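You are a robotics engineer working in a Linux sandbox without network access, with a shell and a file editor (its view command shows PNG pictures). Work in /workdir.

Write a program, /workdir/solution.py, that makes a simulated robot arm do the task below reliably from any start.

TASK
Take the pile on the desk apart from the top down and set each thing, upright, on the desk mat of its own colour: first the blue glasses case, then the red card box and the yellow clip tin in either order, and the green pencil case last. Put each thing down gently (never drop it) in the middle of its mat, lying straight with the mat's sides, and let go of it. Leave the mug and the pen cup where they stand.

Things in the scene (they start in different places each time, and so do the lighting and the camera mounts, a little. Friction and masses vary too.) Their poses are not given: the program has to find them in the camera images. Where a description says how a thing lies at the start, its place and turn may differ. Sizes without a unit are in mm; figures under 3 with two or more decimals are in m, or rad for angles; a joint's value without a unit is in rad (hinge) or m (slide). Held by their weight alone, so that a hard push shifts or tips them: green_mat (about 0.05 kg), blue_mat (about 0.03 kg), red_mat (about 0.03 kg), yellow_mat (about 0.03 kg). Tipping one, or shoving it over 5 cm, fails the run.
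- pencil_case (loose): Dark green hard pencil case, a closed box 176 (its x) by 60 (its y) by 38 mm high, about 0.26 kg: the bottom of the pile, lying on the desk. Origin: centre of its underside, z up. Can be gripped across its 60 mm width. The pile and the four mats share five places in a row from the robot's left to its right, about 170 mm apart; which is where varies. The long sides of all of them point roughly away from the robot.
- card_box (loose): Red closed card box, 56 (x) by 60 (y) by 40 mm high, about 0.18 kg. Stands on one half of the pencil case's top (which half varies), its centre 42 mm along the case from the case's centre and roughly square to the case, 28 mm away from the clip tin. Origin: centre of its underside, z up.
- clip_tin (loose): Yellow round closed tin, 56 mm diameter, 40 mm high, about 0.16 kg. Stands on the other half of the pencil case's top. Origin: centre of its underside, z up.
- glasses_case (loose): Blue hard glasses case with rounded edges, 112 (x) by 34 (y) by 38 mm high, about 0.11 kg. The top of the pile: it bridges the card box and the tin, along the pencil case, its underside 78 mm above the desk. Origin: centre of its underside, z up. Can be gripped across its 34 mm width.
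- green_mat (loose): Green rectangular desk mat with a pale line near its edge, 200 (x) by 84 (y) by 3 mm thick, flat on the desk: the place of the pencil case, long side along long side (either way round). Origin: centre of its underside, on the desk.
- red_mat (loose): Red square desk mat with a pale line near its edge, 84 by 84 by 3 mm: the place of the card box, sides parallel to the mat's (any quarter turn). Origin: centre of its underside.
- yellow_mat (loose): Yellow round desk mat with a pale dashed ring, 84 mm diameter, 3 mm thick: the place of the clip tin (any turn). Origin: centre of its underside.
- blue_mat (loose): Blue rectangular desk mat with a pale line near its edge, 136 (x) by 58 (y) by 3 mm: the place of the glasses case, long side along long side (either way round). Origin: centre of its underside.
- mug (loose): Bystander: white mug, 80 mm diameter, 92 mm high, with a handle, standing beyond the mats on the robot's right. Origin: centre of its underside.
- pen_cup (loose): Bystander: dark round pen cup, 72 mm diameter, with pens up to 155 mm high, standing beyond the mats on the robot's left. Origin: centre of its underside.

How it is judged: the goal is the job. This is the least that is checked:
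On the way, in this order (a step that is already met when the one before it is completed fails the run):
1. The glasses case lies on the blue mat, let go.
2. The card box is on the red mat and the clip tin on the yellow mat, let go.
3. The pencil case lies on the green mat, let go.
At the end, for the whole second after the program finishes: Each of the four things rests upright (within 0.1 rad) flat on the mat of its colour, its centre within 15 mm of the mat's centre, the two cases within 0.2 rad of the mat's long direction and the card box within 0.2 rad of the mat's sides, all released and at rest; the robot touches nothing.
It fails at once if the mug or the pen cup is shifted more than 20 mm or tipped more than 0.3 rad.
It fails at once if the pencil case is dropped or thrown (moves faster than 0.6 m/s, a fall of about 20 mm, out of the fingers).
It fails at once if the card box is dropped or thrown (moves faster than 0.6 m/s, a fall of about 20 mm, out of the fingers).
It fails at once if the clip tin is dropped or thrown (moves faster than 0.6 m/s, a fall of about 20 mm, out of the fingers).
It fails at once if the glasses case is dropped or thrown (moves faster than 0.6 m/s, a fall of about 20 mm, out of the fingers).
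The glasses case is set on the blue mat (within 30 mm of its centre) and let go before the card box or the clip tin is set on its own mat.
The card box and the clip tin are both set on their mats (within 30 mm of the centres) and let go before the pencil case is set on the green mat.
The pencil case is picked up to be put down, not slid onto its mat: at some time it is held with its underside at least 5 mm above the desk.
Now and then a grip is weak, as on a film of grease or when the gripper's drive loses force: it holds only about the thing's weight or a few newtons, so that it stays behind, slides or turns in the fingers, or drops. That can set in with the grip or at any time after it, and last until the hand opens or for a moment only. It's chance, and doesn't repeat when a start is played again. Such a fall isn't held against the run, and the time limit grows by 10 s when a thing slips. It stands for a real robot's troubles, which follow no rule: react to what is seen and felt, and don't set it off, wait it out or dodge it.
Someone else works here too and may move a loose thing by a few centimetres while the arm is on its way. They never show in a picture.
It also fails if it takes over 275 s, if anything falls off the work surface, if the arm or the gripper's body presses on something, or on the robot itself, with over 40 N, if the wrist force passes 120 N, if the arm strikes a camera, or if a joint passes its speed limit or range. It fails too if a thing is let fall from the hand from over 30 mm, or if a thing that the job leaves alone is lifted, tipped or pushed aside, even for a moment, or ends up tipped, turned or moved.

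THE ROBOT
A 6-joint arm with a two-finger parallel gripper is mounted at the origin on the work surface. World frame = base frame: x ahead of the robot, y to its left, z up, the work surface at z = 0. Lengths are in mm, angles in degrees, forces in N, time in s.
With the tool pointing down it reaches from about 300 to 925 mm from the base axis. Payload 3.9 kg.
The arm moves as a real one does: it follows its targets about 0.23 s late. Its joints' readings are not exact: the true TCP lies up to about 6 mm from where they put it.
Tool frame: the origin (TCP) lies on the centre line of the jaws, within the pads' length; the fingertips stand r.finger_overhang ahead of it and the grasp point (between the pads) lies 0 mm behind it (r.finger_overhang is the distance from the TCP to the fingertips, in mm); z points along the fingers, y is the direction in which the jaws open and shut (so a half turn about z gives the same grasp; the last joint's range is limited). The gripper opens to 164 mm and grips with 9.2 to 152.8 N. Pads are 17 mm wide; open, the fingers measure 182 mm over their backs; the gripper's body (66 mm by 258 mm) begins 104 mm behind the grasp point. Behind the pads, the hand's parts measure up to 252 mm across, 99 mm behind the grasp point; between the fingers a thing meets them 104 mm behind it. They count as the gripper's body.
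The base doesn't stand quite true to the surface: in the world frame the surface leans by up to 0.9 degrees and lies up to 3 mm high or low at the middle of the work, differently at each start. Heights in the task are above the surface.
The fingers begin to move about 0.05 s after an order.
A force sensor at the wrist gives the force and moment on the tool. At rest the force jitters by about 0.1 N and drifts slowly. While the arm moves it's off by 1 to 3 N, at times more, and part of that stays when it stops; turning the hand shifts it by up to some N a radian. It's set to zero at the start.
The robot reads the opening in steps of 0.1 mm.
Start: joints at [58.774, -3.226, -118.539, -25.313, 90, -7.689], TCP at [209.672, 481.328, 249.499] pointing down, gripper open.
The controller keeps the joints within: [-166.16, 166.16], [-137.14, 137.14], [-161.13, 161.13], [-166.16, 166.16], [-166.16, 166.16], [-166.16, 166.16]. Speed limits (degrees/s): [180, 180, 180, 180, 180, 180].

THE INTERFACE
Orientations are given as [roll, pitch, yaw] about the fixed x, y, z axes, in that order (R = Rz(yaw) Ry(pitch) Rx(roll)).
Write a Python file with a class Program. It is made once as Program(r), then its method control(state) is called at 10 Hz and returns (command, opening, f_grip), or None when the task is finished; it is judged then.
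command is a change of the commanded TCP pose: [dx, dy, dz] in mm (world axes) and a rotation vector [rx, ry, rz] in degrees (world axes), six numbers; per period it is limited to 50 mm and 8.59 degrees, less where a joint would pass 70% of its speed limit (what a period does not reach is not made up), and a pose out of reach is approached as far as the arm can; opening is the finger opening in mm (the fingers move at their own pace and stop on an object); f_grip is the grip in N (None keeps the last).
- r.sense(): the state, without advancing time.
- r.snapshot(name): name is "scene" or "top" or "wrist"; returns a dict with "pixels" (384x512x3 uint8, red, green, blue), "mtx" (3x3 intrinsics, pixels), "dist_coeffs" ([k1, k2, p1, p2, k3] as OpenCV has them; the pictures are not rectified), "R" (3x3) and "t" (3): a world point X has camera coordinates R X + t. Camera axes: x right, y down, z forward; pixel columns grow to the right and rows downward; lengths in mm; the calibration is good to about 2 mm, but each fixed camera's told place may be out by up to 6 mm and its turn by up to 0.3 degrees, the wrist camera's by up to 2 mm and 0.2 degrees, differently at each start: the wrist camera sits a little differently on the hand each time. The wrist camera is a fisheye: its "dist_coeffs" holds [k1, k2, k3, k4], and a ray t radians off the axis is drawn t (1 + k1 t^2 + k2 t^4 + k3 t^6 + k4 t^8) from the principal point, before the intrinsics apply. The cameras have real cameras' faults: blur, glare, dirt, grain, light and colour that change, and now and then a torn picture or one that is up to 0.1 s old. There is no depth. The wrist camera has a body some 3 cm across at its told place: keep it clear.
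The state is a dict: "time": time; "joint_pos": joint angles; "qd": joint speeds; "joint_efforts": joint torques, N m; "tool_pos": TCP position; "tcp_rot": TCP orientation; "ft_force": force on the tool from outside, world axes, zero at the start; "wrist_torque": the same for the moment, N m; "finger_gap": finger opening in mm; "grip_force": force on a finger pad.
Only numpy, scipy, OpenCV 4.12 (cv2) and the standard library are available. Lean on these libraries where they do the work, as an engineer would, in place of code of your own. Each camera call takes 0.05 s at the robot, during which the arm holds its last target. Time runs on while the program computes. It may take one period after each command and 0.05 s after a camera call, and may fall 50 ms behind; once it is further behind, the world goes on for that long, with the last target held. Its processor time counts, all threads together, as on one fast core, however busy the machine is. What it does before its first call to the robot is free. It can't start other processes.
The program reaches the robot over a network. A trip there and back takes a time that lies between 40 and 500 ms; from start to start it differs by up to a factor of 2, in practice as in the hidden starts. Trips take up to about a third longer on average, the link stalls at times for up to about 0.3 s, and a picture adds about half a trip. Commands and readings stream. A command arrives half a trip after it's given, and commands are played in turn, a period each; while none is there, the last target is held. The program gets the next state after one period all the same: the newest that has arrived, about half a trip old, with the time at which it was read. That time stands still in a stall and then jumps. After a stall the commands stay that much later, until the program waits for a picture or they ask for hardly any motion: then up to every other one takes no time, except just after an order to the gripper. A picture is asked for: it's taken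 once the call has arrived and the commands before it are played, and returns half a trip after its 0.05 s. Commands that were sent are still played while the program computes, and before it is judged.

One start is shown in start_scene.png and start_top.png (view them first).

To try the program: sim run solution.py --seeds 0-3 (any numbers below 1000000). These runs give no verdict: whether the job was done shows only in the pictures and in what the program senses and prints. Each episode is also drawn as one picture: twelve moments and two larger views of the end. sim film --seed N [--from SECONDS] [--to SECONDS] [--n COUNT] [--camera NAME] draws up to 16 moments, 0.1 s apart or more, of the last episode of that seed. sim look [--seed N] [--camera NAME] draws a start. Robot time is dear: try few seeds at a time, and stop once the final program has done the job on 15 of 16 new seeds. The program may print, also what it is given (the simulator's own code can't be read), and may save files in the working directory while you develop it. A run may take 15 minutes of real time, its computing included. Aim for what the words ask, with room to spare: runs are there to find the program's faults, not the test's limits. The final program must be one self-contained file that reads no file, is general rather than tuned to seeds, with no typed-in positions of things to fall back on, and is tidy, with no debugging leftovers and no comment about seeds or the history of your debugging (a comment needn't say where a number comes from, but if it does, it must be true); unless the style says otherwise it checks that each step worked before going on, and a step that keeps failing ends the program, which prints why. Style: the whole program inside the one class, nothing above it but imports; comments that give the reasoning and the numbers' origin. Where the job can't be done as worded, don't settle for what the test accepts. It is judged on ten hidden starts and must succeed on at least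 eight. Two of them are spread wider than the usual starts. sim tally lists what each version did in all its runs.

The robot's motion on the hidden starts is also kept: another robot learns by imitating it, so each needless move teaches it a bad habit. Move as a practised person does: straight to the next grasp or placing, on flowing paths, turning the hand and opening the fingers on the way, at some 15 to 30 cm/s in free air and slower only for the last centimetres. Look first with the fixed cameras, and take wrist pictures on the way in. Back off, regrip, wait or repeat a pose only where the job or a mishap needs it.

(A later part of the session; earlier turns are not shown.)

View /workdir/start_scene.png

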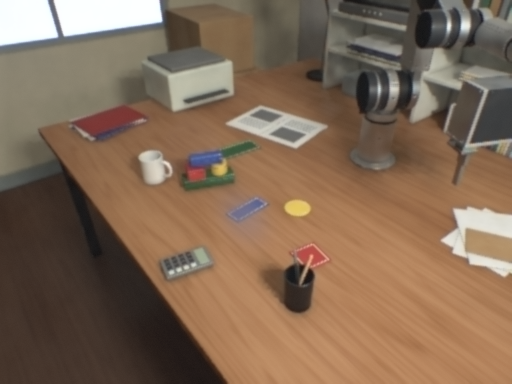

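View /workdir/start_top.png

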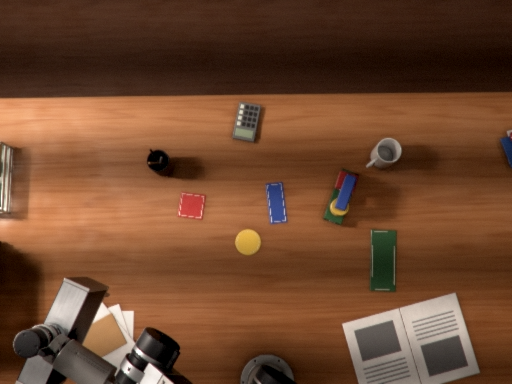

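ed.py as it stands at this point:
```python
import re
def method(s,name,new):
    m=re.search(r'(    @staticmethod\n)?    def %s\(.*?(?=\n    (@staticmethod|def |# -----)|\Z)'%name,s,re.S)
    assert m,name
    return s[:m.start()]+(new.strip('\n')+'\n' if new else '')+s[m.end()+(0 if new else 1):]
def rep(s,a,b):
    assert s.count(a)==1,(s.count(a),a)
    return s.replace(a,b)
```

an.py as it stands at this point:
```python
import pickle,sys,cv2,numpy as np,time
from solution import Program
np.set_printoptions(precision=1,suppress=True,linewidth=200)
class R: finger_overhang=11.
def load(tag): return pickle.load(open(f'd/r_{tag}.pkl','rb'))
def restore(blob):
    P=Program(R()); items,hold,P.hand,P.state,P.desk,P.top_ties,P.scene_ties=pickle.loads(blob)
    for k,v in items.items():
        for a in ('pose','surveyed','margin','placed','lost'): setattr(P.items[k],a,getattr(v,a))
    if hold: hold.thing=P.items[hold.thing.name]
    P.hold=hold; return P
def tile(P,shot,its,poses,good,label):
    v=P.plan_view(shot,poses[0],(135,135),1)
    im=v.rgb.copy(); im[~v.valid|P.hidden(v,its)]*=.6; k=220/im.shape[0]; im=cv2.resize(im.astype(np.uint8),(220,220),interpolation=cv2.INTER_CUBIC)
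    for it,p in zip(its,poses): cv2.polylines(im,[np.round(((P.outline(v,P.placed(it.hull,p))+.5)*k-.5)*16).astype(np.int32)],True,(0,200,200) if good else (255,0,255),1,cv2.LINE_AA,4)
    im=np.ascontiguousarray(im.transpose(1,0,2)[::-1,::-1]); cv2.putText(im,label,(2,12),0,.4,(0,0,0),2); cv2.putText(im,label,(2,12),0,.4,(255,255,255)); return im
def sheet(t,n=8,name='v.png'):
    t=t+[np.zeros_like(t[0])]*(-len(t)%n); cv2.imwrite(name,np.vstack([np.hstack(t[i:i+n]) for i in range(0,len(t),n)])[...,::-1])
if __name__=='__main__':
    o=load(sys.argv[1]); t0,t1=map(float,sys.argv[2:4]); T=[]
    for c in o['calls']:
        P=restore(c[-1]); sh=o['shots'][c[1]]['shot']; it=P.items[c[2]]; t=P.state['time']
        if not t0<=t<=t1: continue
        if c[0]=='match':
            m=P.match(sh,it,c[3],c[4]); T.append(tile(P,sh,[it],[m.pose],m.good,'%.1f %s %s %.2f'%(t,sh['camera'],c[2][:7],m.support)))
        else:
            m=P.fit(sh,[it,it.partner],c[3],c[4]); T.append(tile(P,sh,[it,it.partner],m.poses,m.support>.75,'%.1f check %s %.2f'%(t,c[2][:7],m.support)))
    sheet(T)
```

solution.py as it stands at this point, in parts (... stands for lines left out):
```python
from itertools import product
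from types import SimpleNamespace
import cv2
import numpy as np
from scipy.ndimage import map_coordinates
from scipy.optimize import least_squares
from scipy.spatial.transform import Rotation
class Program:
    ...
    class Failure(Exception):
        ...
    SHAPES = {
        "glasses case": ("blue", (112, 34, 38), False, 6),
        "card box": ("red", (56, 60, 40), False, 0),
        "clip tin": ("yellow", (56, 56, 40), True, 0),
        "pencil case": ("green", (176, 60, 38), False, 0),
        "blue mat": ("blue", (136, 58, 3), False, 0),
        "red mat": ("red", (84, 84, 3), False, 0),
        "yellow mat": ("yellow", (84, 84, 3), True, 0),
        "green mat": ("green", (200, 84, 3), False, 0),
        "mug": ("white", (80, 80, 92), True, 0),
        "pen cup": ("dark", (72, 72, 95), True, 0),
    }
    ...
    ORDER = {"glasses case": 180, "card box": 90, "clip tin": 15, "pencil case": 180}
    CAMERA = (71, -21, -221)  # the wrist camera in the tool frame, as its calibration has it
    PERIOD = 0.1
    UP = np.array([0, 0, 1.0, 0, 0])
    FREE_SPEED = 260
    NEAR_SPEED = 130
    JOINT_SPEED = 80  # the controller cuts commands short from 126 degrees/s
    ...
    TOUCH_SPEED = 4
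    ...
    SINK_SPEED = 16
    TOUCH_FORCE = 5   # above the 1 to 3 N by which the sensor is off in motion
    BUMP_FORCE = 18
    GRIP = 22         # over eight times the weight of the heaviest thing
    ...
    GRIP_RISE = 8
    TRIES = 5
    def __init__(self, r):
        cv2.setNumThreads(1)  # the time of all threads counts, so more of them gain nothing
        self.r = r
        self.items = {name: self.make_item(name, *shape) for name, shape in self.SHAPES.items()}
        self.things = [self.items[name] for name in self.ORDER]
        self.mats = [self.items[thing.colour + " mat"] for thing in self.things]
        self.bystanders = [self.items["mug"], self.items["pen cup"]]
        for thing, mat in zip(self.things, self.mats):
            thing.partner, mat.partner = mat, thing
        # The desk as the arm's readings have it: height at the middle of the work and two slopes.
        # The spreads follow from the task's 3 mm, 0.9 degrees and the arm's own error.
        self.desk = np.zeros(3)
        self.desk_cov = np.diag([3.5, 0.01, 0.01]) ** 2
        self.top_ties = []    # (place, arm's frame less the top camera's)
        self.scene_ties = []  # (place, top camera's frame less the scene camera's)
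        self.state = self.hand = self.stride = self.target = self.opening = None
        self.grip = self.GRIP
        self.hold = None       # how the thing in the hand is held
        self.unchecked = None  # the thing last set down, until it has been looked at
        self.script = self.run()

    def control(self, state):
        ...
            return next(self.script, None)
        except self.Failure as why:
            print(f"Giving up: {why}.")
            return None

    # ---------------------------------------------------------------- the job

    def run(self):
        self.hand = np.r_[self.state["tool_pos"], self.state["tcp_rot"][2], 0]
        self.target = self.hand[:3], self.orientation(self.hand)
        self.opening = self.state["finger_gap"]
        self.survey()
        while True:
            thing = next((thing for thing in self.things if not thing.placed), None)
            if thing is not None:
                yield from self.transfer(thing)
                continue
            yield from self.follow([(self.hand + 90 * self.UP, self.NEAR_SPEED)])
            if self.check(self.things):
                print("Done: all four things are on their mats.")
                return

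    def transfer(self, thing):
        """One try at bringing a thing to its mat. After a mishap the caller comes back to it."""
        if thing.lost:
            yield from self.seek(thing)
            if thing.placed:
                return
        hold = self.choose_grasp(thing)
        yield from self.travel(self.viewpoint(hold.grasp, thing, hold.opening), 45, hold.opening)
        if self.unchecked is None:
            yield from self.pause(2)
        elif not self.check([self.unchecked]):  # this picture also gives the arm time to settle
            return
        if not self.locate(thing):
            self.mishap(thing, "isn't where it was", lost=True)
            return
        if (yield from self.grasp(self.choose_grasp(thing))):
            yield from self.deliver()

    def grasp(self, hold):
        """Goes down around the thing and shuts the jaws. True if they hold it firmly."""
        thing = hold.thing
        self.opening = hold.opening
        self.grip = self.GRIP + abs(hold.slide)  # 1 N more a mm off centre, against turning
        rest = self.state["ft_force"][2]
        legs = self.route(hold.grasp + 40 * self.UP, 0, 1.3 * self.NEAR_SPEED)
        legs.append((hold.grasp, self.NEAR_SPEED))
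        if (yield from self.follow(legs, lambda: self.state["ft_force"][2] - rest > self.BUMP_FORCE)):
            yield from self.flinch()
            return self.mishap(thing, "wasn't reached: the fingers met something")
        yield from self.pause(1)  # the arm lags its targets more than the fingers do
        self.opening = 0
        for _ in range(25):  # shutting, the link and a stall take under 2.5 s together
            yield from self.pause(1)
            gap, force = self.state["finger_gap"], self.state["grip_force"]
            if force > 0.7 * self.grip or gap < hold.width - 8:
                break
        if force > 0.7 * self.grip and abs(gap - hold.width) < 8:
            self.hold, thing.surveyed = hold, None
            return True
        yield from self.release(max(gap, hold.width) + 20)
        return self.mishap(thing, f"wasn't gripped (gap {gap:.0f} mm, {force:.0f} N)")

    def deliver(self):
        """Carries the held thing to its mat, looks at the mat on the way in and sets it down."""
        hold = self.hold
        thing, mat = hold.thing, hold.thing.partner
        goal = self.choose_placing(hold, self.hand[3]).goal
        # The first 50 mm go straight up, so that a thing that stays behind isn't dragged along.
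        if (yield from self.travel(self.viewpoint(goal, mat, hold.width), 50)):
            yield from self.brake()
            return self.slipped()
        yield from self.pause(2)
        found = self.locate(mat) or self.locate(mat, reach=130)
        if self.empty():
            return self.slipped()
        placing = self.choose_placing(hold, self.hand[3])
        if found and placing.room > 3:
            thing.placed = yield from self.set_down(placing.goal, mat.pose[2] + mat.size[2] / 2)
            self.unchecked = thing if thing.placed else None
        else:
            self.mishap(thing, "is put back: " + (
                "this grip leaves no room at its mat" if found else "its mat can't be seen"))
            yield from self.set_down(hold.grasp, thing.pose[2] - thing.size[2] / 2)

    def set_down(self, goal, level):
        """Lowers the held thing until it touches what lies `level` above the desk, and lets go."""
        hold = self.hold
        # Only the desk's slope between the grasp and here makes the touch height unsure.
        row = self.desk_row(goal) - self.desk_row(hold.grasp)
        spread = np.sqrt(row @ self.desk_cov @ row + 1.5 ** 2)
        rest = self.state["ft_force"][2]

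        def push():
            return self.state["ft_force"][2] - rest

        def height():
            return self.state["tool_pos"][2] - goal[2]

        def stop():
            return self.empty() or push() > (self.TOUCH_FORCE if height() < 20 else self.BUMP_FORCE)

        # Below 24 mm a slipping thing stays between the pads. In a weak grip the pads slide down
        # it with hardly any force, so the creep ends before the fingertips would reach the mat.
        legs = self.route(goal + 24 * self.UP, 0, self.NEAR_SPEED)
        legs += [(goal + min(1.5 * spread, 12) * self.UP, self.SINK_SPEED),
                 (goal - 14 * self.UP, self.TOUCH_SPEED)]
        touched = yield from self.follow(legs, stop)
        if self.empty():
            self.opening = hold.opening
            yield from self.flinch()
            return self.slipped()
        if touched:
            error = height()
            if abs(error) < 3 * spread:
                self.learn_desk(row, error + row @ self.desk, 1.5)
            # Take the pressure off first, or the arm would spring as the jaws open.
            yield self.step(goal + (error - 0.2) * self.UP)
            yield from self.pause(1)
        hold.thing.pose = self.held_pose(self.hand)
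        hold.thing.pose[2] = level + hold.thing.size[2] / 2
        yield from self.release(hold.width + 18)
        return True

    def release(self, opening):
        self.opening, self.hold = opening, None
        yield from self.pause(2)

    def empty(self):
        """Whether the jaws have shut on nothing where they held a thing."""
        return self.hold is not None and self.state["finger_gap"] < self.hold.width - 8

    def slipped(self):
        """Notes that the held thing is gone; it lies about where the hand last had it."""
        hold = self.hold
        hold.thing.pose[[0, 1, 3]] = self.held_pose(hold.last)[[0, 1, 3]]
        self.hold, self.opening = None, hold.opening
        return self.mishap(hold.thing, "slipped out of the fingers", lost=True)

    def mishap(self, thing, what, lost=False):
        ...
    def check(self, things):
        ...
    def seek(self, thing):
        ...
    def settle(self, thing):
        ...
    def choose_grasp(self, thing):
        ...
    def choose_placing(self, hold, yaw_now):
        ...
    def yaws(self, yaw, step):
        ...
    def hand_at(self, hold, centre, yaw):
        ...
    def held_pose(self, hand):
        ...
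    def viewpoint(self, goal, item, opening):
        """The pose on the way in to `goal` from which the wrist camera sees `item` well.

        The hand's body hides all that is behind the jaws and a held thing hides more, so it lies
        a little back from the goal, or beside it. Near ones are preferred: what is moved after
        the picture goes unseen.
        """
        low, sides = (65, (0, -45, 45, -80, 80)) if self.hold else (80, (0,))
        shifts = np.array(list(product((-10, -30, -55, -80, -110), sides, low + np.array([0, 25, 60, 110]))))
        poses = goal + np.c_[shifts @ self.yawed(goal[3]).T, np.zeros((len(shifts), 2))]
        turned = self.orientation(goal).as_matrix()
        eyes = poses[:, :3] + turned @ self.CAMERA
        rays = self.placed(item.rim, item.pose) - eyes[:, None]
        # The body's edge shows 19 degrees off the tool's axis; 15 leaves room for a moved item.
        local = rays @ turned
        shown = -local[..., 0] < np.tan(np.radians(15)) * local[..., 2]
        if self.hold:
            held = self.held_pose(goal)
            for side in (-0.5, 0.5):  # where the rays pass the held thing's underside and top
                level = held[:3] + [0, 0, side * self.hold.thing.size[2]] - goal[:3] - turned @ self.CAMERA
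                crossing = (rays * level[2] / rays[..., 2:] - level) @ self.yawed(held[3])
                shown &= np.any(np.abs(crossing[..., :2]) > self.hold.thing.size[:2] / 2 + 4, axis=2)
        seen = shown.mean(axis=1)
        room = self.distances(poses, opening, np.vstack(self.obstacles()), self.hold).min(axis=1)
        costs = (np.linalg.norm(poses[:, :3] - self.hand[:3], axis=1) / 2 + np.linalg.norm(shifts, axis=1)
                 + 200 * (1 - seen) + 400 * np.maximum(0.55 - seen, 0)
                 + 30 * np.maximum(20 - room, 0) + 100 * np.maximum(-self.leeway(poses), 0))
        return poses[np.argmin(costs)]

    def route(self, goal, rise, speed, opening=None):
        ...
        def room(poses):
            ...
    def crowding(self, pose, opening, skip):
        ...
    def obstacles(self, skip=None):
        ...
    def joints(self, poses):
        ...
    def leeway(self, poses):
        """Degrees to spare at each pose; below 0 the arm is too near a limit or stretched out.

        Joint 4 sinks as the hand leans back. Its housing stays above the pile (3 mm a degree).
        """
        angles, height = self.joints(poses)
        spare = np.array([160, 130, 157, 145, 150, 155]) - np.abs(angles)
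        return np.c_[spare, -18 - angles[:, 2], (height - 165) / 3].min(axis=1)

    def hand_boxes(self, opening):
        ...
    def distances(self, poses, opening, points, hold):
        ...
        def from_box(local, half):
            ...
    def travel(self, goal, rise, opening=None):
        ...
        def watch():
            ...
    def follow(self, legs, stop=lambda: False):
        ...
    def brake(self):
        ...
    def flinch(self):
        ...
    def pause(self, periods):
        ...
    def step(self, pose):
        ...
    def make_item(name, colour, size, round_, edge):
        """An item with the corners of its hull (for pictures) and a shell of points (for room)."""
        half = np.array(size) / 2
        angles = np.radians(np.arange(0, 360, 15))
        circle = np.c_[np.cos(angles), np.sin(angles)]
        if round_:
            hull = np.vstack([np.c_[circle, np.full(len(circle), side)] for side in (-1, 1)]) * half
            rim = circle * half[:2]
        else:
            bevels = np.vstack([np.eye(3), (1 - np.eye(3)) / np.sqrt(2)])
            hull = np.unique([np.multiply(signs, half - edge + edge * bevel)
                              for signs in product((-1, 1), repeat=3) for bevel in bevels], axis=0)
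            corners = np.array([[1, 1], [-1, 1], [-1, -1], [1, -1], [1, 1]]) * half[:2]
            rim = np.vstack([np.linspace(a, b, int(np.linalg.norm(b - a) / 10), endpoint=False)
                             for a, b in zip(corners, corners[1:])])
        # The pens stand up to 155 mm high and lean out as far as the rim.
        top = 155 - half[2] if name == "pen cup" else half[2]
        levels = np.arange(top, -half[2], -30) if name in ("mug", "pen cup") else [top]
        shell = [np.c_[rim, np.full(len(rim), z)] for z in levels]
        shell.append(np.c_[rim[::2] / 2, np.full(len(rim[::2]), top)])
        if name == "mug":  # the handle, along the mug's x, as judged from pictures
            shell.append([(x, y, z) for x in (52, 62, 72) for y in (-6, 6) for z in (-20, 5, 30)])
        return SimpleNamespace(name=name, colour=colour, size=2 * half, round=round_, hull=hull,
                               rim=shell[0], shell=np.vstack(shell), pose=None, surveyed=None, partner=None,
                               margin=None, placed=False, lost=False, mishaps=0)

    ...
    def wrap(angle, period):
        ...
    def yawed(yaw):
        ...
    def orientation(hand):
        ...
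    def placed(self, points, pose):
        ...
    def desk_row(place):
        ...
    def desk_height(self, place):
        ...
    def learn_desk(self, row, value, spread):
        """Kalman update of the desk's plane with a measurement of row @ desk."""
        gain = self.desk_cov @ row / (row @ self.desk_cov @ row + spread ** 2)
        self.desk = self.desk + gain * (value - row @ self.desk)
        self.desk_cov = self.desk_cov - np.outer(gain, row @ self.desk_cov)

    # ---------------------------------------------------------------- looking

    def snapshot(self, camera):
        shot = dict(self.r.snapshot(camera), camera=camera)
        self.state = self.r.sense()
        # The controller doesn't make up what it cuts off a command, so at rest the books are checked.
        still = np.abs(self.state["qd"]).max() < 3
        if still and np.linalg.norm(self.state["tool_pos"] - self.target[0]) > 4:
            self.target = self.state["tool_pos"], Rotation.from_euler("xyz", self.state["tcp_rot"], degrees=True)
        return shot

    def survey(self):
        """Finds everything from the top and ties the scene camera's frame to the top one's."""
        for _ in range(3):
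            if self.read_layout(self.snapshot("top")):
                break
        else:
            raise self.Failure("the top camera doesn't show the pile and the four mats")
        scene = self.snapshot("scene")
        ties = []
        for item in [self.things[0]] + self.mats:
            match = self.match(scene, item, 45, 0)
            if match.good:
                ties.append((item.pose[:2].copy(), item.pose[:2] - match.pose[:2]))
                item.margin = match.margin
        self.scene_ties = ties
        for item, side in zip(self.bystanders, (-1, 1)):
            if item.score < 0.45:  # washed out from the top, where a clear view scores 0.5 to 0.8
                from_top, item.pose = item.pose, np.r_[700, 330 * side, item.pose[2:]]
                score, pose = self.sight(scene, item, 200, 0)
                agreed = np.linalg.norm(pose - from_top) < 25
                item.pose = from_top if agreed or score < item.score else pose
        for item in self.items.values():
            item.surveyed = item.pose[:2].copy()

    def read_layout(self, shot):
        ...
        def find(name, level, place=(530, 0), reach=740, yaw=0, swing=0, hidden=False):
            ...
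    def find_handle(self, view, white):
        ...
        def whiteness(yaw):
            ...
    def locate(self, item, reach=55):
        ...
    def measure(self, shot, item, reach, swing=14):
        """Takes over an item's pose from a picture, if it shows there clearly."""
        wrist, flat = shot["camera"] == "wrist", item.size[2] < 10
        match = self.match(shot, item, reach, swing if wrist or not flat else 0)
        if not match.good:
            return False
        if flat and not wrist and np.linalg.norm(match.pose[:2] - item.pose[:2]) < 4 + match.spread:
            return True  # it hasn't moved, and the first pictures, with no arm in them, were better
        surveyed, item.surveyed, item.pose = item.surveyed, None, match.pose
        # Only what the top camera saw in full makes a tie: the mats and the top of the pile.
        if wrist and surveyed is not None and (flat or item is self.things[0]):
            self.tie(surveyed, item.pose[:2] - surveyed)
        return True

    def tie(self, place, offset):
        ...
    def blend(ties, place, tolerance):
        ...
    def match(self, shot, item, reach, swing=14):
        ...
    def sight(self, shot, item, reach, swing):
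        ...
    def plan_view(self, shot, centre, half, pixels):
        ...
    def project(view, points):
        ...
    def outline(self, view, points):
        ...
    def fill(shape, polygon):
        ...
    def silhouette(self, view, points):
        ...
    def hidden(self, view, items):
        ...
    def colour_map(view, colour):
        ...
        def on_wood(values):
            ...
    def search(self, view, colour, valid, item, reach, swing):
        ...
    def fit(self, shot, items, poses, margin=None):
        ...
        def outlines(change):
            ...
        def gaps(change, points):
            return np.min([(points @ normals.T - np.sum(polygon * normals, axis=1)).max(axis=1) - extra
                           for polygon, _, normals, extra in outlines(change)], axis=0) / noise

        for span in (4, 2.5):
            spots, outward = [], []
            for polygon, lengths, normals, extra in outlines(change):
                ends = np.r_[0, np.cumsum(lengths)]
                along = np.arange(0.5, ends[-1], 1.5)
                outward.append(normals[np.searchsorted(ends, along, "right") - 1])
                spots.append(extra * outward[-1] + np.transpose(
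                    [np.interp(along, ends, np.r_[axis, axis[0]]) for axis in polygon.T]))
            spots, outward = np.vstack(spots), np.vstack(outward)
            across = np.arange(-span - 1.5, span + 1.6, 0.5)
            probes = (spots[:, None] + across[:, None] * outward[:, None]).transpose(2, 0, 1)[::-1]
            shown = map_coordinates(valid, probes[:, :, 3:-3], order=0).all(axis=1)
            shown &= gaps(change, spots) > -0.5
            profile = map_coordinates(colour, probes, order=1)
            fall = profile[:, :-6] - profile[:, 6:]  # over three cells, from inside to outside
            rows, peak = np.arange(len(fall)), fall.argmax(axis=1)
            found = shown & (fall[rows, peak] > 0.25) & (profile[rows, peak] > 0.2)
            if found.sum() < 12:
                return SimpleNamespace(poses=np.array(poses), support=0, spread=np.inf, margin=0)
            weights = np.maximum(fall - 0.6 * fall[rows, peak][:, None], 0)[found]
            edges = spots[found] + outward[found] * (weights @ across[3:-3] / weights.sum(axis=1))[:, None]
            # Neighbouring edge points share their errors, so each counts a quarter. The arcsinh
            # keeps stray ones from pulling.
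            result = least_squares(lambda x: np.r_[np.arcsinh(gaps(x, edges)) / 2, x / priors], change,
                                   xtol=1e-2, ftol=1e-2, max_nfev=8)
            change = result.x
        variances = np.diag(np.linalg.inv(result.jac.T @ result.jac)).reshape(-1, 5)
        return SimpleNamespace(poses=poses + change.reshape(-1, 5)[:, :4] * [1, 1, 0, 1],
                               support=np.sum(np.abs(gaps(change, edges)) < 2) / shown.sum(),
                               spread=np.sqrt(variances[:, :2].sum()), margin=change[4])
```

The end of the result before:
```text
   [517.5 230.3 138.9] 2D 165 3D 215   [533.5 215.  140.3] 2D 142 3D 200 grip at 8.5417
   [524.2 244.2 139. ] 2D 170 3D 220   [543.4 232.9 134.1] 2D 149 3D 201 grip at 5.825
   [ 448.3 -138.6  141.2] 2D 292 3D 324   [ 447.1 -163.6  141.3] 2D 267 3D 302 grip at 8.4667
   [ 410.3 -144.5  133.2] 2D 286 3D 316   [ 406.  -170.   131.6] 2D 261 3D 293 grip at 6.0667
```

```bash
cd /workdir; python3 - <<'E'
from ed import *
s=open('solution.py').read()
s=method(s,'run','''
    def run(self):
        self.hand = np.r_[self.state["tool_pos"], self.state["tcp_rot"][2], 0]
        self.target = self.hand[:3], self.orientation(self.hand)
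        self.opening = self.state["finger_gap"]
        self.survey()
        while True:
            thing = next((thing for thing in self.things if not thing.placed), None)
            if thing is not None:
                yield from self.transfer(thing)
                continue
            yield from self.follow([(self.hand + 100 * self.UP, 1.3 * self.NEAR_SPEED)])
            if self.check((yield from self.look()), self.things):
                print("Done: all four things are on their mats.")
                return
''')
s=method(s,'transfer','''
    def transfer(self, thing):
        """One try at bringing a thing to its mat. After a mishap the caller comes back to it."""
        fell = thing.lost
        if fell:
            yield from self.seek(thing)
        if np.linalg.norm(thing.pose[:2] - thing.partner.pose[:2]) < 40:
            found = yield from self.revisit(thing, fell)
        else:
            found = fell or (yield from self.approach(thing))
        if found:
            hold = self.choose_grasp(thing)
            if (yield from self.reach_around(hold)):
                yield from self.deliver(hold)

    def approach(self, thing):
        """Goes up to a thing and looks at it; the same picture checks the placing before it."""
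        hold = self.choose_grasp(thing)
        yield from self.travel(self.viewpoint(hold.grasp, thing, hold.opening), 45, hold.opening)
        shot = yield from self.look()
        if not self.check(shot, self.unchecked):
            return False
        return self.locate(shot, thing) or self.mishap(thing, "isn't where it was", lost=True)

    def revisit(self, thing, fell):
        """Takes a close look at a thing that is on its mat but in doubt. True if it needs moving.

        From straight above it hardly shows against the mat, so the look is a slanting one.
        """
        hold = self.choose_grasp(thing)
        side = np.sign((self.hand - hold.grasp)[:3] @ self.yawed(hold.grasp[3])[:, 1]) or 1
        aside = hold.grasp + np.r_[self.yawed(hold.grasp[3]) @ [-130, 130 * side, 0], 0, 0]
        aside[:2] *= max(1, 370 / np.linalg.norm(aside[:2]))
        yield from self.travel(self.viewpoint(aside, thing, hold.opening), 45, hold.opening)
        seen = self.inspect((yield from self.look()), thing) or self.inspect(self.snapshot("scene"), thing)
        if seen:
            thing.pose, thing.partner.pose = seen.poses
        # What has fallen is picked up in any case: only the jaws can tell that it is still upright.
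        thing.placed = not fell and (not seen or (seen.offset < 8 and seen.turn < 7))
        return not thing.placed
''')
s=method(s,'grasp','''
    def reach_around(self, hold):
        """Brings the open jaws down around the thing. False if they meet something."""
        self.opening = hold.opening
        rest = self.state["ft_force"][2]
        legs = self.route(hold.grasp + 40 * self.UP, 0, 1.3 * self.NEAR_SPEED)
        legs.append((hold.grasp, self.NEAR_SPEED))

        def bumped():
            return self.state["ft_force"][2] - rest > self.BUMP_FORCE

        if (yield from self.follow(legs, bumped)) or (yield from self.pause(1)) or bumped():
            yield from self.flinch()
            return self.mishap(hold.thing, "wasn't reached: the fingers met something")
        return True

    def clasp(self, hold):
        """Shuts the jaws, once more if their grip is weak. True if they hold the thing."""
        self.grip = self.GRIP + abs(hold.slide)  # 1 N more for each mm off centre, against turning
        while True:
            self.opening, opened, last = 0, False, self.state
            for _ in range(30):  # shutting, the link and a stall take less than 3 s together
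                yield from self.pause(1)
                gap, fresh = self.state["finger_gap"], self.state["time"] > last["time"]
                shut = opened and gap < hold.width + 8
                if shut and (not self.weak() or (fresh and abs(gap - last["finger_gap"]) < 0.5)):
                    break
                opened, last = opened or gap > hold.width + 10, self.state
            if abs(gap - hold.width) > 8:
                yield from self.release(max(gap + 15, hold.opening))
                return self.mishap(hold.thing, f"isn't in the jaws as it should be (gap {gap:.0f} mm)")
            if not self.weak():
                self.hold, hold.thing.surveyed = hold, None
                return True
            self.mishap(hold.thing, "is gripped too weakly")
            yield from self.release(hold.width + 18)
''')
s=method(s,'deliver','''
    def deliver(self, hold):
        """Picks the thing up, looks at its mat on the way in and sets it down there."""
        thing, mat = hold.thing, hold.thing.partner

        def trouble():  # up to 20 mm the pads are still on the thing, and the lift can be taken back
            return self.empty() or (self.weak() and self.hand[2] < hold.grasp[2] + 20
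                                    and np.linalg.norm(self.hand[:2] - hold.grasp[:2]) < 2)

        while True:
            if not (yield from self.clasp(hold)):
                return
            goal = self.choose_placing(hold, self.hand[3]).goal
            # The first 50 mm go straight up, so that a thing that stays behind isn't dragged along.
            legs = self.route(self.viewpoint(goal, mat, hold.width), 50, self.FREE_SPEED)
            if not (yield from self.follow(legs, trouble)):
                break
            if self.empty():
                self.slipped()
                yield from self.brake()
                return
            self.mishap(thing, "is being let go by a weakening grip")
            yield from self.follow([(hold.grasp, self.NEAR_SPEED)])
            yield from self.release(hold.width + 18)
        shot = yield from self.look()
        found = self.empty() or self.locate(shot, mat) or self.locate(shot, mat, 130)
        placing = self.choose_placing(hold, self.hand[3])
        if self.empty():
            self.slipped()
        elif found and placing.room > 3:
            thing.placed = yield from self.set_down(placing.goal, mat.size[2])
            self.unchecked = [thing] if thing.placed else []
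        else:
            self.mishap(thing, "is put back: " + (
                "this grip leaves no room at its mat" if found else "its mat can't be seen"))
            yield from self.set_down(hold.grasp, thing.pose[2] - thing.size[2] / 2)
''')
s=rep(s,'''    def empty(self):''','''    def weak(self):
        return self.state["grip_force"] < 0.6 * self.grip

    def empty(self):''')
s=rep(s,'''        self.hold = None       # how the thing in the hand is held
        self.unchecked = None  # the thing last set down, until it has been looked at
''','''        self.hold = None     # how the thing in the hand is held
        self.unchecked = []  # what has been set down and not looked at since
''')
s=method(s,'check','''
    def check(self, wrist, things):
        """Checks that things lie on their mats: in the wrist picture or else from the scene camera.

        Where neither shows a thing, the grip and the touch at the right height have to vouch.
        """
        scene, self.unchecked = None, []
        for thing in things:
            seen = self.inspect(wrist, thing)
            if not seen:
                scene = scene or self.snapshot("scene")
                seen = self.inspect(scene, thing)
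                if seen and not self.top_ties and seen.offset < 20:
                    # While glare blinds the wrist camera, a thing the hand has set down is a tie.
                    self.tie(thing.pose[:2].copy(), thing.pose[:2] - seen.poses[0, :2])
            # The job allows 15 mm and 11.5 degrees.
            if seen and (seen.offset > 9 + seen.doubt or seen.turn > 8 + seen.doubt):
                self.mishap(thing, f"seems {seen.offset:.0f} mm and {seen.turn:.0f} degrees off its mat")
        return all(thing.placed for thing in things)

    def inspect(self, shot, thing):
        """How a thing lies on its mat, from the outline of the two; None if that isn't clear."""
        mat = thing.partner
        pair, margin = [thing, mat], mat.margins.get(shot["camera"], 0)
        seen = self.fit(shot, pair, [thing.pose, mat.pose], margin)
        if seen.shown < 0.45:
            return None
        if seen.support < 0.8:  # not as believed: either of the two may have moved, or both
            moved_thing = self.sight(shot, thing, 45, 14)[1]
            moved_mat = self.sight(shot, mat, 45, 0)[1]
            carried = thing.pose + (moved_mat - mat.pose)
            for poses in ([carried, moved_mat], [thing.pose, moved_mat], [moved_thing, mat.pose]):
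                other = self.fit(shot, pair, poses, margin)
                if other.support > seen.support + 0.05 and other.shown > 0.45:
                    seen = other
        if seen.support < (0.75 if shot["camera"] == "wrist" else 0.6):
            return None
        apart = seen.poses[0] - seen.poses[1]
        seen.offset = np.linalg.norm(apart[:2])
        seen.turn = 0 if thing.round else abs(self.wrap(apart[3], self.ORDER[thing.name]))
        # Far and flat views have large cells, and the scene camera blurs colours over several.
        seen.doubt = seen.cell * (1.5 if shot["camera"] == "wrist" else 3)
        return seen
''')
s=rep(s,'''            yield from self.pause(2)
            for camera in ("wrist", "top", "scene"):
                shot = self.snapshot(camera)
''','''            shot = yield from self.look()
            for camera in ("wrist", "top", "scene"):
                shot = shot if camera == "wrist" else self.snapshot(camera)
''')
s=method(s,'travel','''
    def travel(self, goal, rise, opening):
        """Moves the empty hand through free air and sets the jaws on the way, once it has risen."""
        rise = rise if self.hand[2] < 150 else 0
        clear, risen = self.hand[2] + 0.8 * rise, not rise
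        for command in self.follow(self.route(goal, rise, self.FREE_SPEED, opening)):
            yield command
            risen = risen or self.hand[2] >= clear
            if risen:
                self.opening = opening
        self.opening = opening
''')
s=rep(s,'''    def snapshot(self, camera):''','''    def look(self):
        """A wrist picture. It may be 0.1 s old, so the lagging arm first gets time to arrive."""
        yield from self.pause(2)
        return self.snapshot("wrist")

    def snapshot(self, camera):''')
s=method(s,'locate','''
    def locate(self, wrist, item, reach=55):
        """Updates an item's pose from a wrist picture or, where glare blinds it, from new ones."""
        found = self.measure(wrist, item, reach)
        for mat in self.mats:  # more ties, until a second one can bear out the first
            near = np.linalg.norm(mat.pose[:2] - self.hand[:2]) < 300
            if len(self.top_ties) < 2 and near and mat is not item and mat.surveyed is not None:
                self.measure(wrist, mat, 30)
        return found or any(self.measure(self.snapshot(camera), item, reach)
                            for camera in ("scene", "wrist", "top"))
''')
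s=rep(s,"        surveyed, item.surveyed, item.pose = item.surveyed, None, match.pose\n","        surveyed, item.surveyed, item.pose = item.surveyed, None, match.pose\n        item.margins[shot[\"camera\"]] = match.margin\n")
s=rep(s,"item.margin = match.margin","item.margins[\"scene\"] = match.margin")
s=rep(s,"margin=None, placed=False","margins={}, placed=False")
s=rep(s,'''            shown &= gaps(change, spots) > -0.5
''','''            outer = gaps(change, spots) > -0.5
            shown &= outer
''')
s=rep(s,"support=0, spread=np.inf, margin=0)","support=0, spread=np.inf, margin=0,\n                                       shown=shown.sum() / outer.sum())")
s=rep(s,"margin=change[4])","margin=change[4],\n                               shown=shown.sum() / outer.sum(), cell=np.linalg.norm(view.cell, 2))")
s=rep(s,'''        costs = (np.linalg.norm(poses[:, :3] - self.hand[:3], axis=1) / 2 + np.linalg.norm(shifts, axis=1)
''','''        left = np.linalg.norm(shifts, axis=1)
        costs = (np.linalg.norm(poses[:, :3] - self.hand[:3], axis=1) / 2 + left + 3 * np.maximum(left - 112, 0)
''')
s=rep(s,'''        return np.c_[spare, -18 - angles[:, 2], (height - 165) / 3].min(axis=1)''','''        radius = np.linalg.norm(np.asarray(poses)[:, :2], axis=1)
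        return np.c_[spare, -18 - angles[:, 2], (height - 165) / 3, (radius - 310) / 3].min(axis=1)''')
s=rep(s,"        self.hold, self.opening = None, hold.opening\n","        self.hold, self.opening = None, hold.opening\n")
s=rep(s,'''            self.opening = hold.opening
            yield from self.flinch()
            return self.slipped()
''','''            self.slipped()
            yield from self.flinch()
            return False
''')
s=rep(s,"        return self.mishap(hold.thing, \"slipped out","        self.mishap(hold.thing, \"slipped out")
s=rep(s,'''        if (yield from self.follow(legs, bumped)) or (yield from self.pause(1)) or bumped():
''','''        if not (yield from self.follow(legs, bumped)):
            yield from self.pause(1)  # the arm lags its targets more than the fingers do
        if bumped():
''')
open('solution.py','w').write(s)
w=open('wrap.txt').read()
w=w.replace("def grasp(s,h)","def reach_around(s,h)").replace("super().grasp(h)","super().reach_around(h)")
a=w.index("    def fit("); b=w.index("    def reach_around")
w=w[:a]+'''    def inspect(s,shot,th):
        s.calls.append(('check',shot['i'],th.name,None,None,s.dump()))
        m=super().inspect(shot,th)
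        s.say('CK',shot['camera'],th.name[:4],*(['-'] if not m else ['s%.2f'%m.support,'off %.0f/%.0f t%.0f'%(m.offset,9+m.doubt,m.turn)]))
        return m
'''+w[b:]
w=w.replace("if len(s.log)>1 and (not m.good","if len(s.log)>1 and reach>30 and (not m.good")
open('wrap.txt','w').write(w)
a=open('an.py').read()
a=a.replace("'margin',","'margins',").replace("setattr(P.items[k],a,getattr(v,a))","setattr(P.items[k],a,getattr(v,a,{'scene':getattr(v,'margin',0) or 0}))")
a=a.replace("m=P.fit(sh,[it,it.partner],c[3],c[4]); T.append(tile(P,sh,[it,it.partner],m.poses,m.support>.75,'%.1f check %s %.2f'%(t,c[2][:7],m.support)))","m=P.inspect(sh,it); T.append(tile(P,sh,[it,it.partner],m.poses if m else [it.pose,it.partner.pose],m,'%.1f ck %s %s'%(t,sh['camera'],'%.2f %.0f'%(m.support,m.offset) if m else '')))")
open('an.py','w').write(a)
E
cat > t8.py <<'E'
from an import *
for tag in sys.argv[1:]:
    o=load(tag); done=set()
    for c in o['calls']:
        sh=o['shots'][c[1]]['shot']
        if sh['camera']!='wrist' or c[1] in done: continue
        done.add(c[1]); P=restore(c[-1])
        for th in P.things:
            if th.placed:
                m=P.inspect(sh,th); f=P.fit(sh,[th,th.partner],[th.pose,th.partner.pose],0)
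                if f.shown>.45: print(tag,'%.0f'%P.state['time'],th.name[:4],'sh %.2f sup %.2f'%(f.shown,f.support),m and 'sup %.2f off %.1f / %.1f turn %.0f'%(m.support,m.offset,9+m.doubt,m.turn))
E
OMP_NUM_THREADS=1 python3 t8.py 38159 2090 21558 22476 14234
```

```text
38159 34 glas sh 0.53 sup 0.95 sup 0.95 off 14.2 / 19.7 turn 1
38159 41 glas sh 0.84 sup 0.97 sup 0.97 off 1.4 / 14.4 turn 1
38159 45 glas sh 1.00 sup 0.98 sup 0.98 off 3.1 / 13.0 turn 1
38159 45 card sh 0.73 sup 1.00 sup 1.00 off 8.0 / 14.7 turn 0
38159 52 glas sh 0.62 sup 0.95 sup 0.95 off 2.3 / 18.3 turn 1
38159 52 card sh 0.59 sup 1.00 sup 1.00 off 8.8 / 17.2 turn 3
38159 57 glas sh 0.52 sup 0.95 sup 0.95 off 5.9 / 26.2 turn 4
2090 16 glas sh 0.87 sup 1.00 sup 1.00 off 3.8 / 12.8 turn 1
2090 22 glas sh 1.00 sup 0.90 sup 0.90 off 6.2 / 14.2 turn 0
2090 33 glas sh 1.00 sup 1.00 sup 1.00 off 4.1 / 12.3 turn 1
2090 33 card sh 0.50 sup 0.97 sup 0.97 off 7.6 / 18.7 turn 2
2090 37 glas sh 1.00 sup 0.99 sup 0.99 off 3.7 / 11.9 turn 0
2090 37 card sh 0.73 sup 0.92 sup 0.92 off 7.9 / 17.4 turn 5
2090 43 glas sh 0.95 sup 0.99 sup 0.99 off 3.6 / 12.3 turn 1
2090 43 card sh 1.00 sup 0.90 sup 0.90 off 8.0 / 19.2 turn 5
2090 43 clip sh 1.00 sup 0.88 sup 0.88 off 5.0 / 11.9 turn 0
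2090 48 glas sh 0.92 sup 1.00 sup 1.00 off 1.1 / 12.4 turn 1
2090 48 card sh 1.00 sup 1.00 sup 1.00 off 2.8 / 13.7 turn 1
2090 48 clip sh 1.00 sup 0.76 sup 0.76 off 4.1 / 11.3 turn 0
21558 20 glas sh 0.71 sup 0.74 sup 0.88 off 9.2 / 19.7 turn 2
21558 26 glas sh 1.00 sup 0.96 sup 0.96 off 6.9 / 13.0 turn 0
21558 36 glas sh 1.00 sup 0.96 sup 0.96 off 8.2 / 12.9 turn 0
21558 40 glas sh 1.00 sup 0.96 sup 0.96 off 8.5 / 13.0 turn 0
21558 59 card sh 0.83 sup 0.98 sup 0.98 off 14.2 / 17.4 turn 0
21558 59 clip sh 1.00 sup 0.81 sup 0.81 off 4.9 / 11.6 turn 0
21558 64 glas sh 0.57 sup 0.90 sup 0.90 off 8.6 / 17.0 turn 2
21558 64 card sh 0.97 sup 0.72 sup 0.97 off 13.1 / 13.2 turn 0
22476 15 glas sh 1.00 sup 0.99 sup 0.99 off 5.2 / 12.9 turn 1
22476 20 glas sh 0.83 sup 0.99 sup 0.99 off 2.7 / 11.4 turn 1
22476 28 glas sh 1.00 sup 1.00 sup 1.00 off 6.2 / 12.8 turn 0
22476 28 card sh 1.00 sup 0.99 sup 0.99 off 2.2 / 15.8 turn 0
22476 34 glas sh 1.00 sup 0.57 None
22476 34 card sh 1.00 sup 1.00 sup 1.00 off 3.6 / 11.8 turn 0
22476 43 glas sh 1.00 sup 0.99 sup 0.99 off 5.2 / 13.0 turn 1
22476 43 card sh 1.00 sup 0.99 sup 0.99 off 3.1 / 16.5 turn 0
22476 49 glas sh 0.58 sup 0.55 None
22476 49 card sh 0.60 sup 0.93 sup 0.93 off 1.8 / 11.2 turn 1
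14234 19 glas sh 1.00 sup 0.40 None
14234 26 glas sh 1.00 sup 0.90 sup 0.90 off 3.3 / 12.4 turn 3
14234 34 glas sh 1.00 sup 0.47 None
14234 34 card sh 1.00 sup 0.37 None
14234 40 glas sh 1.00 sup 0.80 sup 0.80 off 21.3 / 15.9 turn 0
14234 48 glas sh 1.00 sup 0.39 None
14234 48 card sh 0.48 sup 0.00 None
14234 48 clip sh 1.00 sup 0.26 None
```

```bash
cd /workdir; cat > t9.py <<'E'
from an import *
T=[]
for tag,t,n in ((21558,26,0),(21558,36,0),(21558,59,1),(21558,64,1),(38159,45,1),(2090,22,0),(22476,28,0),(14234,40,0)):
    o=load(tag)
    for c in o['calls']:
        sh=o['shots'][c[1]]['shot']; P=restore(c[-1])
        if sh['camera']=='wrist' and abs(P.state['time']-t)<.6:
            th=P.things[n]; m=P.inspect(sh,th); print(tag,t,m.poses[0]-th.pose,m.poses[1]-th.partner.pose,th.pose-th.partner.pose,P.hand)
            v=P.plan_view(sh,th.pose,(95,95),.3); k=420/v.rgb.shape[0]; im=cv2.resize(v.rgb.astype(np.uint8),(420,420))
            for it,p in zip((th,th.partner),m.poses): cv2.polylines(im,[np.round(((P.outline(v,P.placed(it.hull,p))+.5)*k-.5)*16).astype(np.int32)],True,(0,200,200),1,cv2.LINE_AA,4)
            T.append(np.ascontiguousarray(im.transpose(1,0,2)[::-1,::-1])); break
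sheet(T,4)
E
python3 t9.py
```

View /workdir/v.png

```text
21558 26 [ 7.6  3.3  0.  -0.5] [ 1.2  0.8  0.  -0.2] [ 0.   0.  20.5  0. ] [ 603.6 -164.3   95.1  -78.     0. ]
21558 36 [ 8.7  3.3  0.  -0.4] [ 0.9  0.7  0.  -0. ] [ 0.   0.  20.5  0. ] [ 610.8 -197.4  111.7  -75.5    0. ]
21558 59 [-4.8 28.2  0.  -0. ] [-5.5 14.1  0.  -0. ] [  0.    0.   21.5 -90. ] [366.4 226.8 106.8  -7.    0. ]
21558 64 [-0.9 21.   0.   0.1] [-1.7  7.9  0.   0.3] [  0.    0.   21.5 -90. ] [521.7  40.4  95.9  -8.6   0. ]
38159 45 [-0.4  6.   0.   0. ] [ 2.2 -1.6  0.  -0.1] [ 0.   0.  21.5 -0. ] [ 401.8 -178.1   95.2   -0.6    0. ]
2090 22 [5.  4.  0.  1.2] [-0.1  0.4  0.   0.9] [ 0.   0.  20.5  0. ] [ 385.7 -220.5   95.8   -0.2    0. ]
22476 28 [1.5 3.  0.  0.7] [-0.7 -2.7  0.   0.2] [ 0.   0.  20.5 -0. ] [507.5 412.4 145.5  -2.9   0. ]
14234 40 [-4.2 -9.1  0.  -0.4] [ 8.5  7.9  0.  -0.8] [ 0.   0.  20.5  0. ] [ 384.8 -435.5   92.8   10.     0. ]
```

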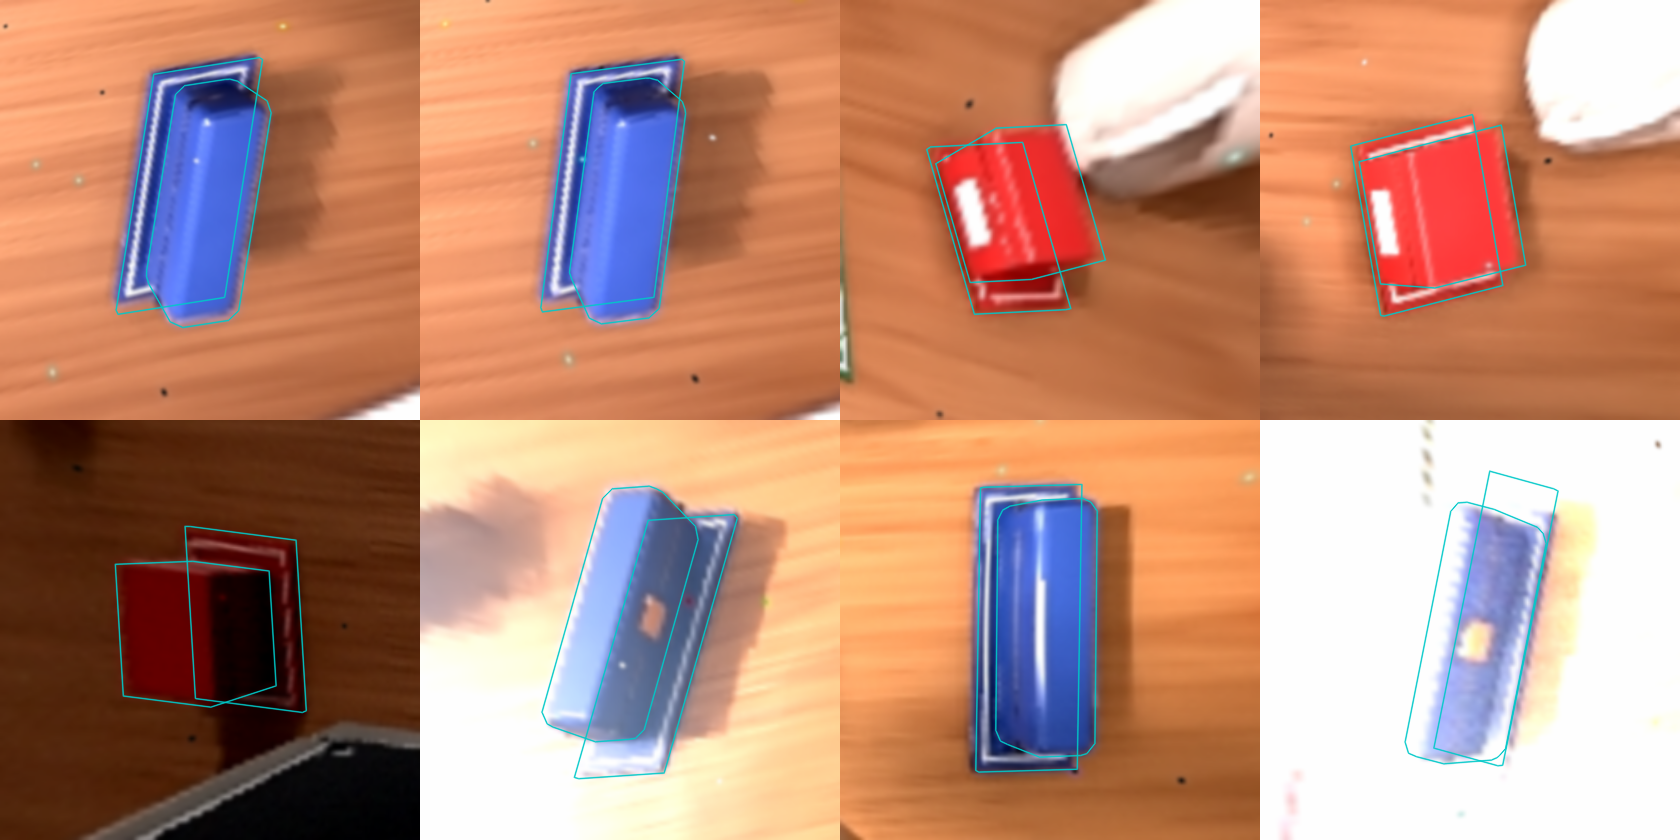

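```bash
cd /workdir; cat > t10.py <<'E'
from an import *
T=[]
for tag in sys.argv[1:]:
    o=load(tag); done=set()
    for c in o['calls']:
        sh=o['shots'][c[1]]['shot']; P=restore(c[-1])
        if sh['camera']!='wrist' or c[1] in done or c[0]!='match': continue
        done.add(c[1])
        eye=-sh['R'].T@sh['t']; lag=(eye-P.hand[:3])@P.orientation(P.hand).as_matrix()-[71.1,-21.3,-221.1]
        it=P.items[c[2]]
        if not P.hold: print(tag,'%.0f'%P.state['time'],it.name[:4],'pick lag',lag,'qd %.1f'%np.abs(P.state['qd']).max()); continue
        th=P.hold.thing; th.pose=P.held_pose(P.hand); h=P.hold; th.partner.pose=P.match(sh,th.partner,55).pose; P.hold=None
        m=P.fit(sh,[th],[th.pose]); T.append(tile(P,sh,[th],m.poses,m.support>.7,tag))
        print(tag,'%.0f'%P.state['time'],th.name[:4],'HELD lag',lag,'inhand',(m.poses[0]-th.pose)[:3]@P.yawed(P.hand[3]),'%.1f'%(m.poses[0]-th.pose)[3],'sup %.2f spr %.1f sh %.2f m %.1f'%(m.support,m.spread,m.shown,m.margin))
sheet(T)
E
python3 t10.py 38159 2090 21558 22476 14234
```

View /workdir/v.png

```text
38159 5 glas pick lag [-0.7 -3.3 -0.4] qd 0.5
38159 10 glas pick lag [0.1 2.  0.1] qd 0.3
38159 12 glas pick lag [ 0.2 -0.5 -2.4] qd 0.4
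38159 17 glas HELD lag [ 1.3 -3.2 -0.2] inhand [-9.7  0.9  0. ] -0.0 sup 0.95 spr 1.4 sh 0.34 m 2.5
38159 28 card pick lag [-0.   0.2 -0. ] qd 0.1
38159 34 card HELD lag [ 0.4 -0.1 -2.1] inhand [-1.2  4.1  0. ] -0.1 sup 1.00 spr 2.2 sh 0.29 m 1.5
38159 41 clip pick lag [-0.  -0.4 -0.1] qd 0.1
38159 45 clip HELD lag [ 2.4 -1.3 -0.5] inhand [0.4 4.  0. ] 0.0 sup 1.00 spr 1.8 sh 0.34 m -0.2
38159 52 penc pick lag [-0.3  0.2 -0.2] qd 0.1
38159 57 penc HELD lag [0.3 1.6 0. ] inhand [ 0.  -0.9  0. ] 1.2 sup 1.00 spr 6.3 sh 0.23 m -1.1
2090 4 glas pick lag [-2.4 -1.3 -0.8] qd 0.5
2090 8 glas HELD lag [-2.2 -0.8 -1.4] inhand [-3.3  1.8  0. ] -0.2 sup 0.98 spr 1.1 sh 0.37 m -0.7
2090 16 card pick lag [ 0.2 -0.4 -0.4] qd 0.1
2090 22 card HELD lag [ 0.1 -2.1 -0.5] inhand [-0.3  2.4  0. ] -0.4 sup 0.98 spr 1.5 sh 0.35 m -0.1
2090 33 clip pick lag [ 0.3 -0.1 -0.4] qd 0.1
2090 37 clip HELD lag [ 1.8 -1.6 -1. ] inhand [0. 0. 0.] 0.0 sup 0.00 spr inf sh 0.34 m 0.0
2090 43 penc pick lag [ 0.2 -0.3 -0.5] qd 0.1
2090 48 penc HELD lag [ 1.1 -2.9 -1.2] inhand [0.6 2.9 0. ] -0.5 sup 1.00 spr 3.1 sh 0.25 m 0.0
21558 4 glas pick lag [-1.6 -2.9 -1.2] qd 0.3
21558 10 glas HELD lag [ 0.8 -4.1 -0.7] inhand [-1.3  3.5  0. ] 0.4 sup 1.00 spr 2.2 sh 0.25 m 0.6
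21558 20 card pick lag [ 0.2 -0.2 -0.4] qd 0.0
21558 26 card HELD lag [-2.4  0.2 -0.7] inhand [-2.2  0.7  0. ] 0.2 sup 1.00 spr 1.6 sh 0.35 m -0.5
21558 36 red  pick lag [-3.5 -0.4 -1.2] qd 0.3
21558 40 card HELD lag [ 2.4 -0.7  0.1] inhand [0. 0. 0.] 0.0 sup 0.00 spr inf sh 0.36 m 0.0
21558 48 clip pick lag [-0.1 -0.3 -0.5] qd 0.0
21558 52 clip HELD lag [ 3.1 -0.6 -0.9] inhand [-6.2 -2.3  0. ] 0.0 sup 0.94 spr 2.1 sh 0.29 m 1.8
21558 59 penc pick lag [ 0.2 -0.4 -0.5] qd 0.2
21558 64 penc HELD lag [-1.3 -3.8  0.2] inhand [-2.   5.2  0. ] -0.1 sup 1.00 spr 0.8 sh 0.27 m -0.9
22476 3 glas pick lag [-3.5 -1.4 -0.9] qd 1.1
22476 8 glas HELD lag [ 1.2 -3.  -1.7] inhand [0.1 4.5 0. ] -0.2 sup 0.97 spr 1.1 sh 0.39 m -0.7
22476 15 card pick lag [ 0.4 -0.1 -0.4] qd 0.1
22476 20 card HELD lag [-0.9 -1.9 -0.6] inhand [-1.4  1.9  0. ] -0.5 sup 0.98 spr 1.6 sh 0.32 m -0.9
22476 28 clip pick lag [ 0.4  0.1 -0.4] qd 0.1
22476 34 clip HELD lag [ 0.5 -2.5 -0.5] inhand [-1.6  4.4  0. ] 0.0 sup 0.72 spr 2.1 sh 0.33 m 0.3
22476 43 penc pick lag [ 0.3 -0.  -0.5] qd 0.1
22476 49 penc HELD lag [-0.6 -2.6 -0.8] inhand [0.5 3.7 0. ] 0.0 sup 0.99 spr 0.7 sh 0.28 m -1.1
14234 6 glas pick lag [-1.2 -3.1 -0.4] qd 0.3
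14234 11 glas HELD lag [ 1.1  2.2 -1.5] inhand [0. 0. 0.] 0.0 sup 0.00 spr inf sh 0.00 m 0.0
14234 19 card pick lag [ 0.1 -0.2 -0. ] qd 0.1
14234 26 card HELD lag [ 1.2  3.1 -0.2] inhand [0. 0. 0.] 0.0 sup 0.00 spr inf sh 0.03 m 0.0
14234 34 clip pick lag [ 0.1 -0.2 -0.1] qd 0.0
14234 40 clip HELD lag [ 1.2 -2.4 -0.3] inhand [-3.1 -0.4  0. ] -0.0 sup 0.29 spr 4.0 sh 0.30 m 0.3
14234 48 penc pick lag [ 0.1 -0.  -0.1] qd 0.1
14234 54 penc HELD lag [-0.9  2.  -0.5] inhand [0. 0. 0.] 0.0 sup 0.00 spr inf sh 0.16 m 0.0
```

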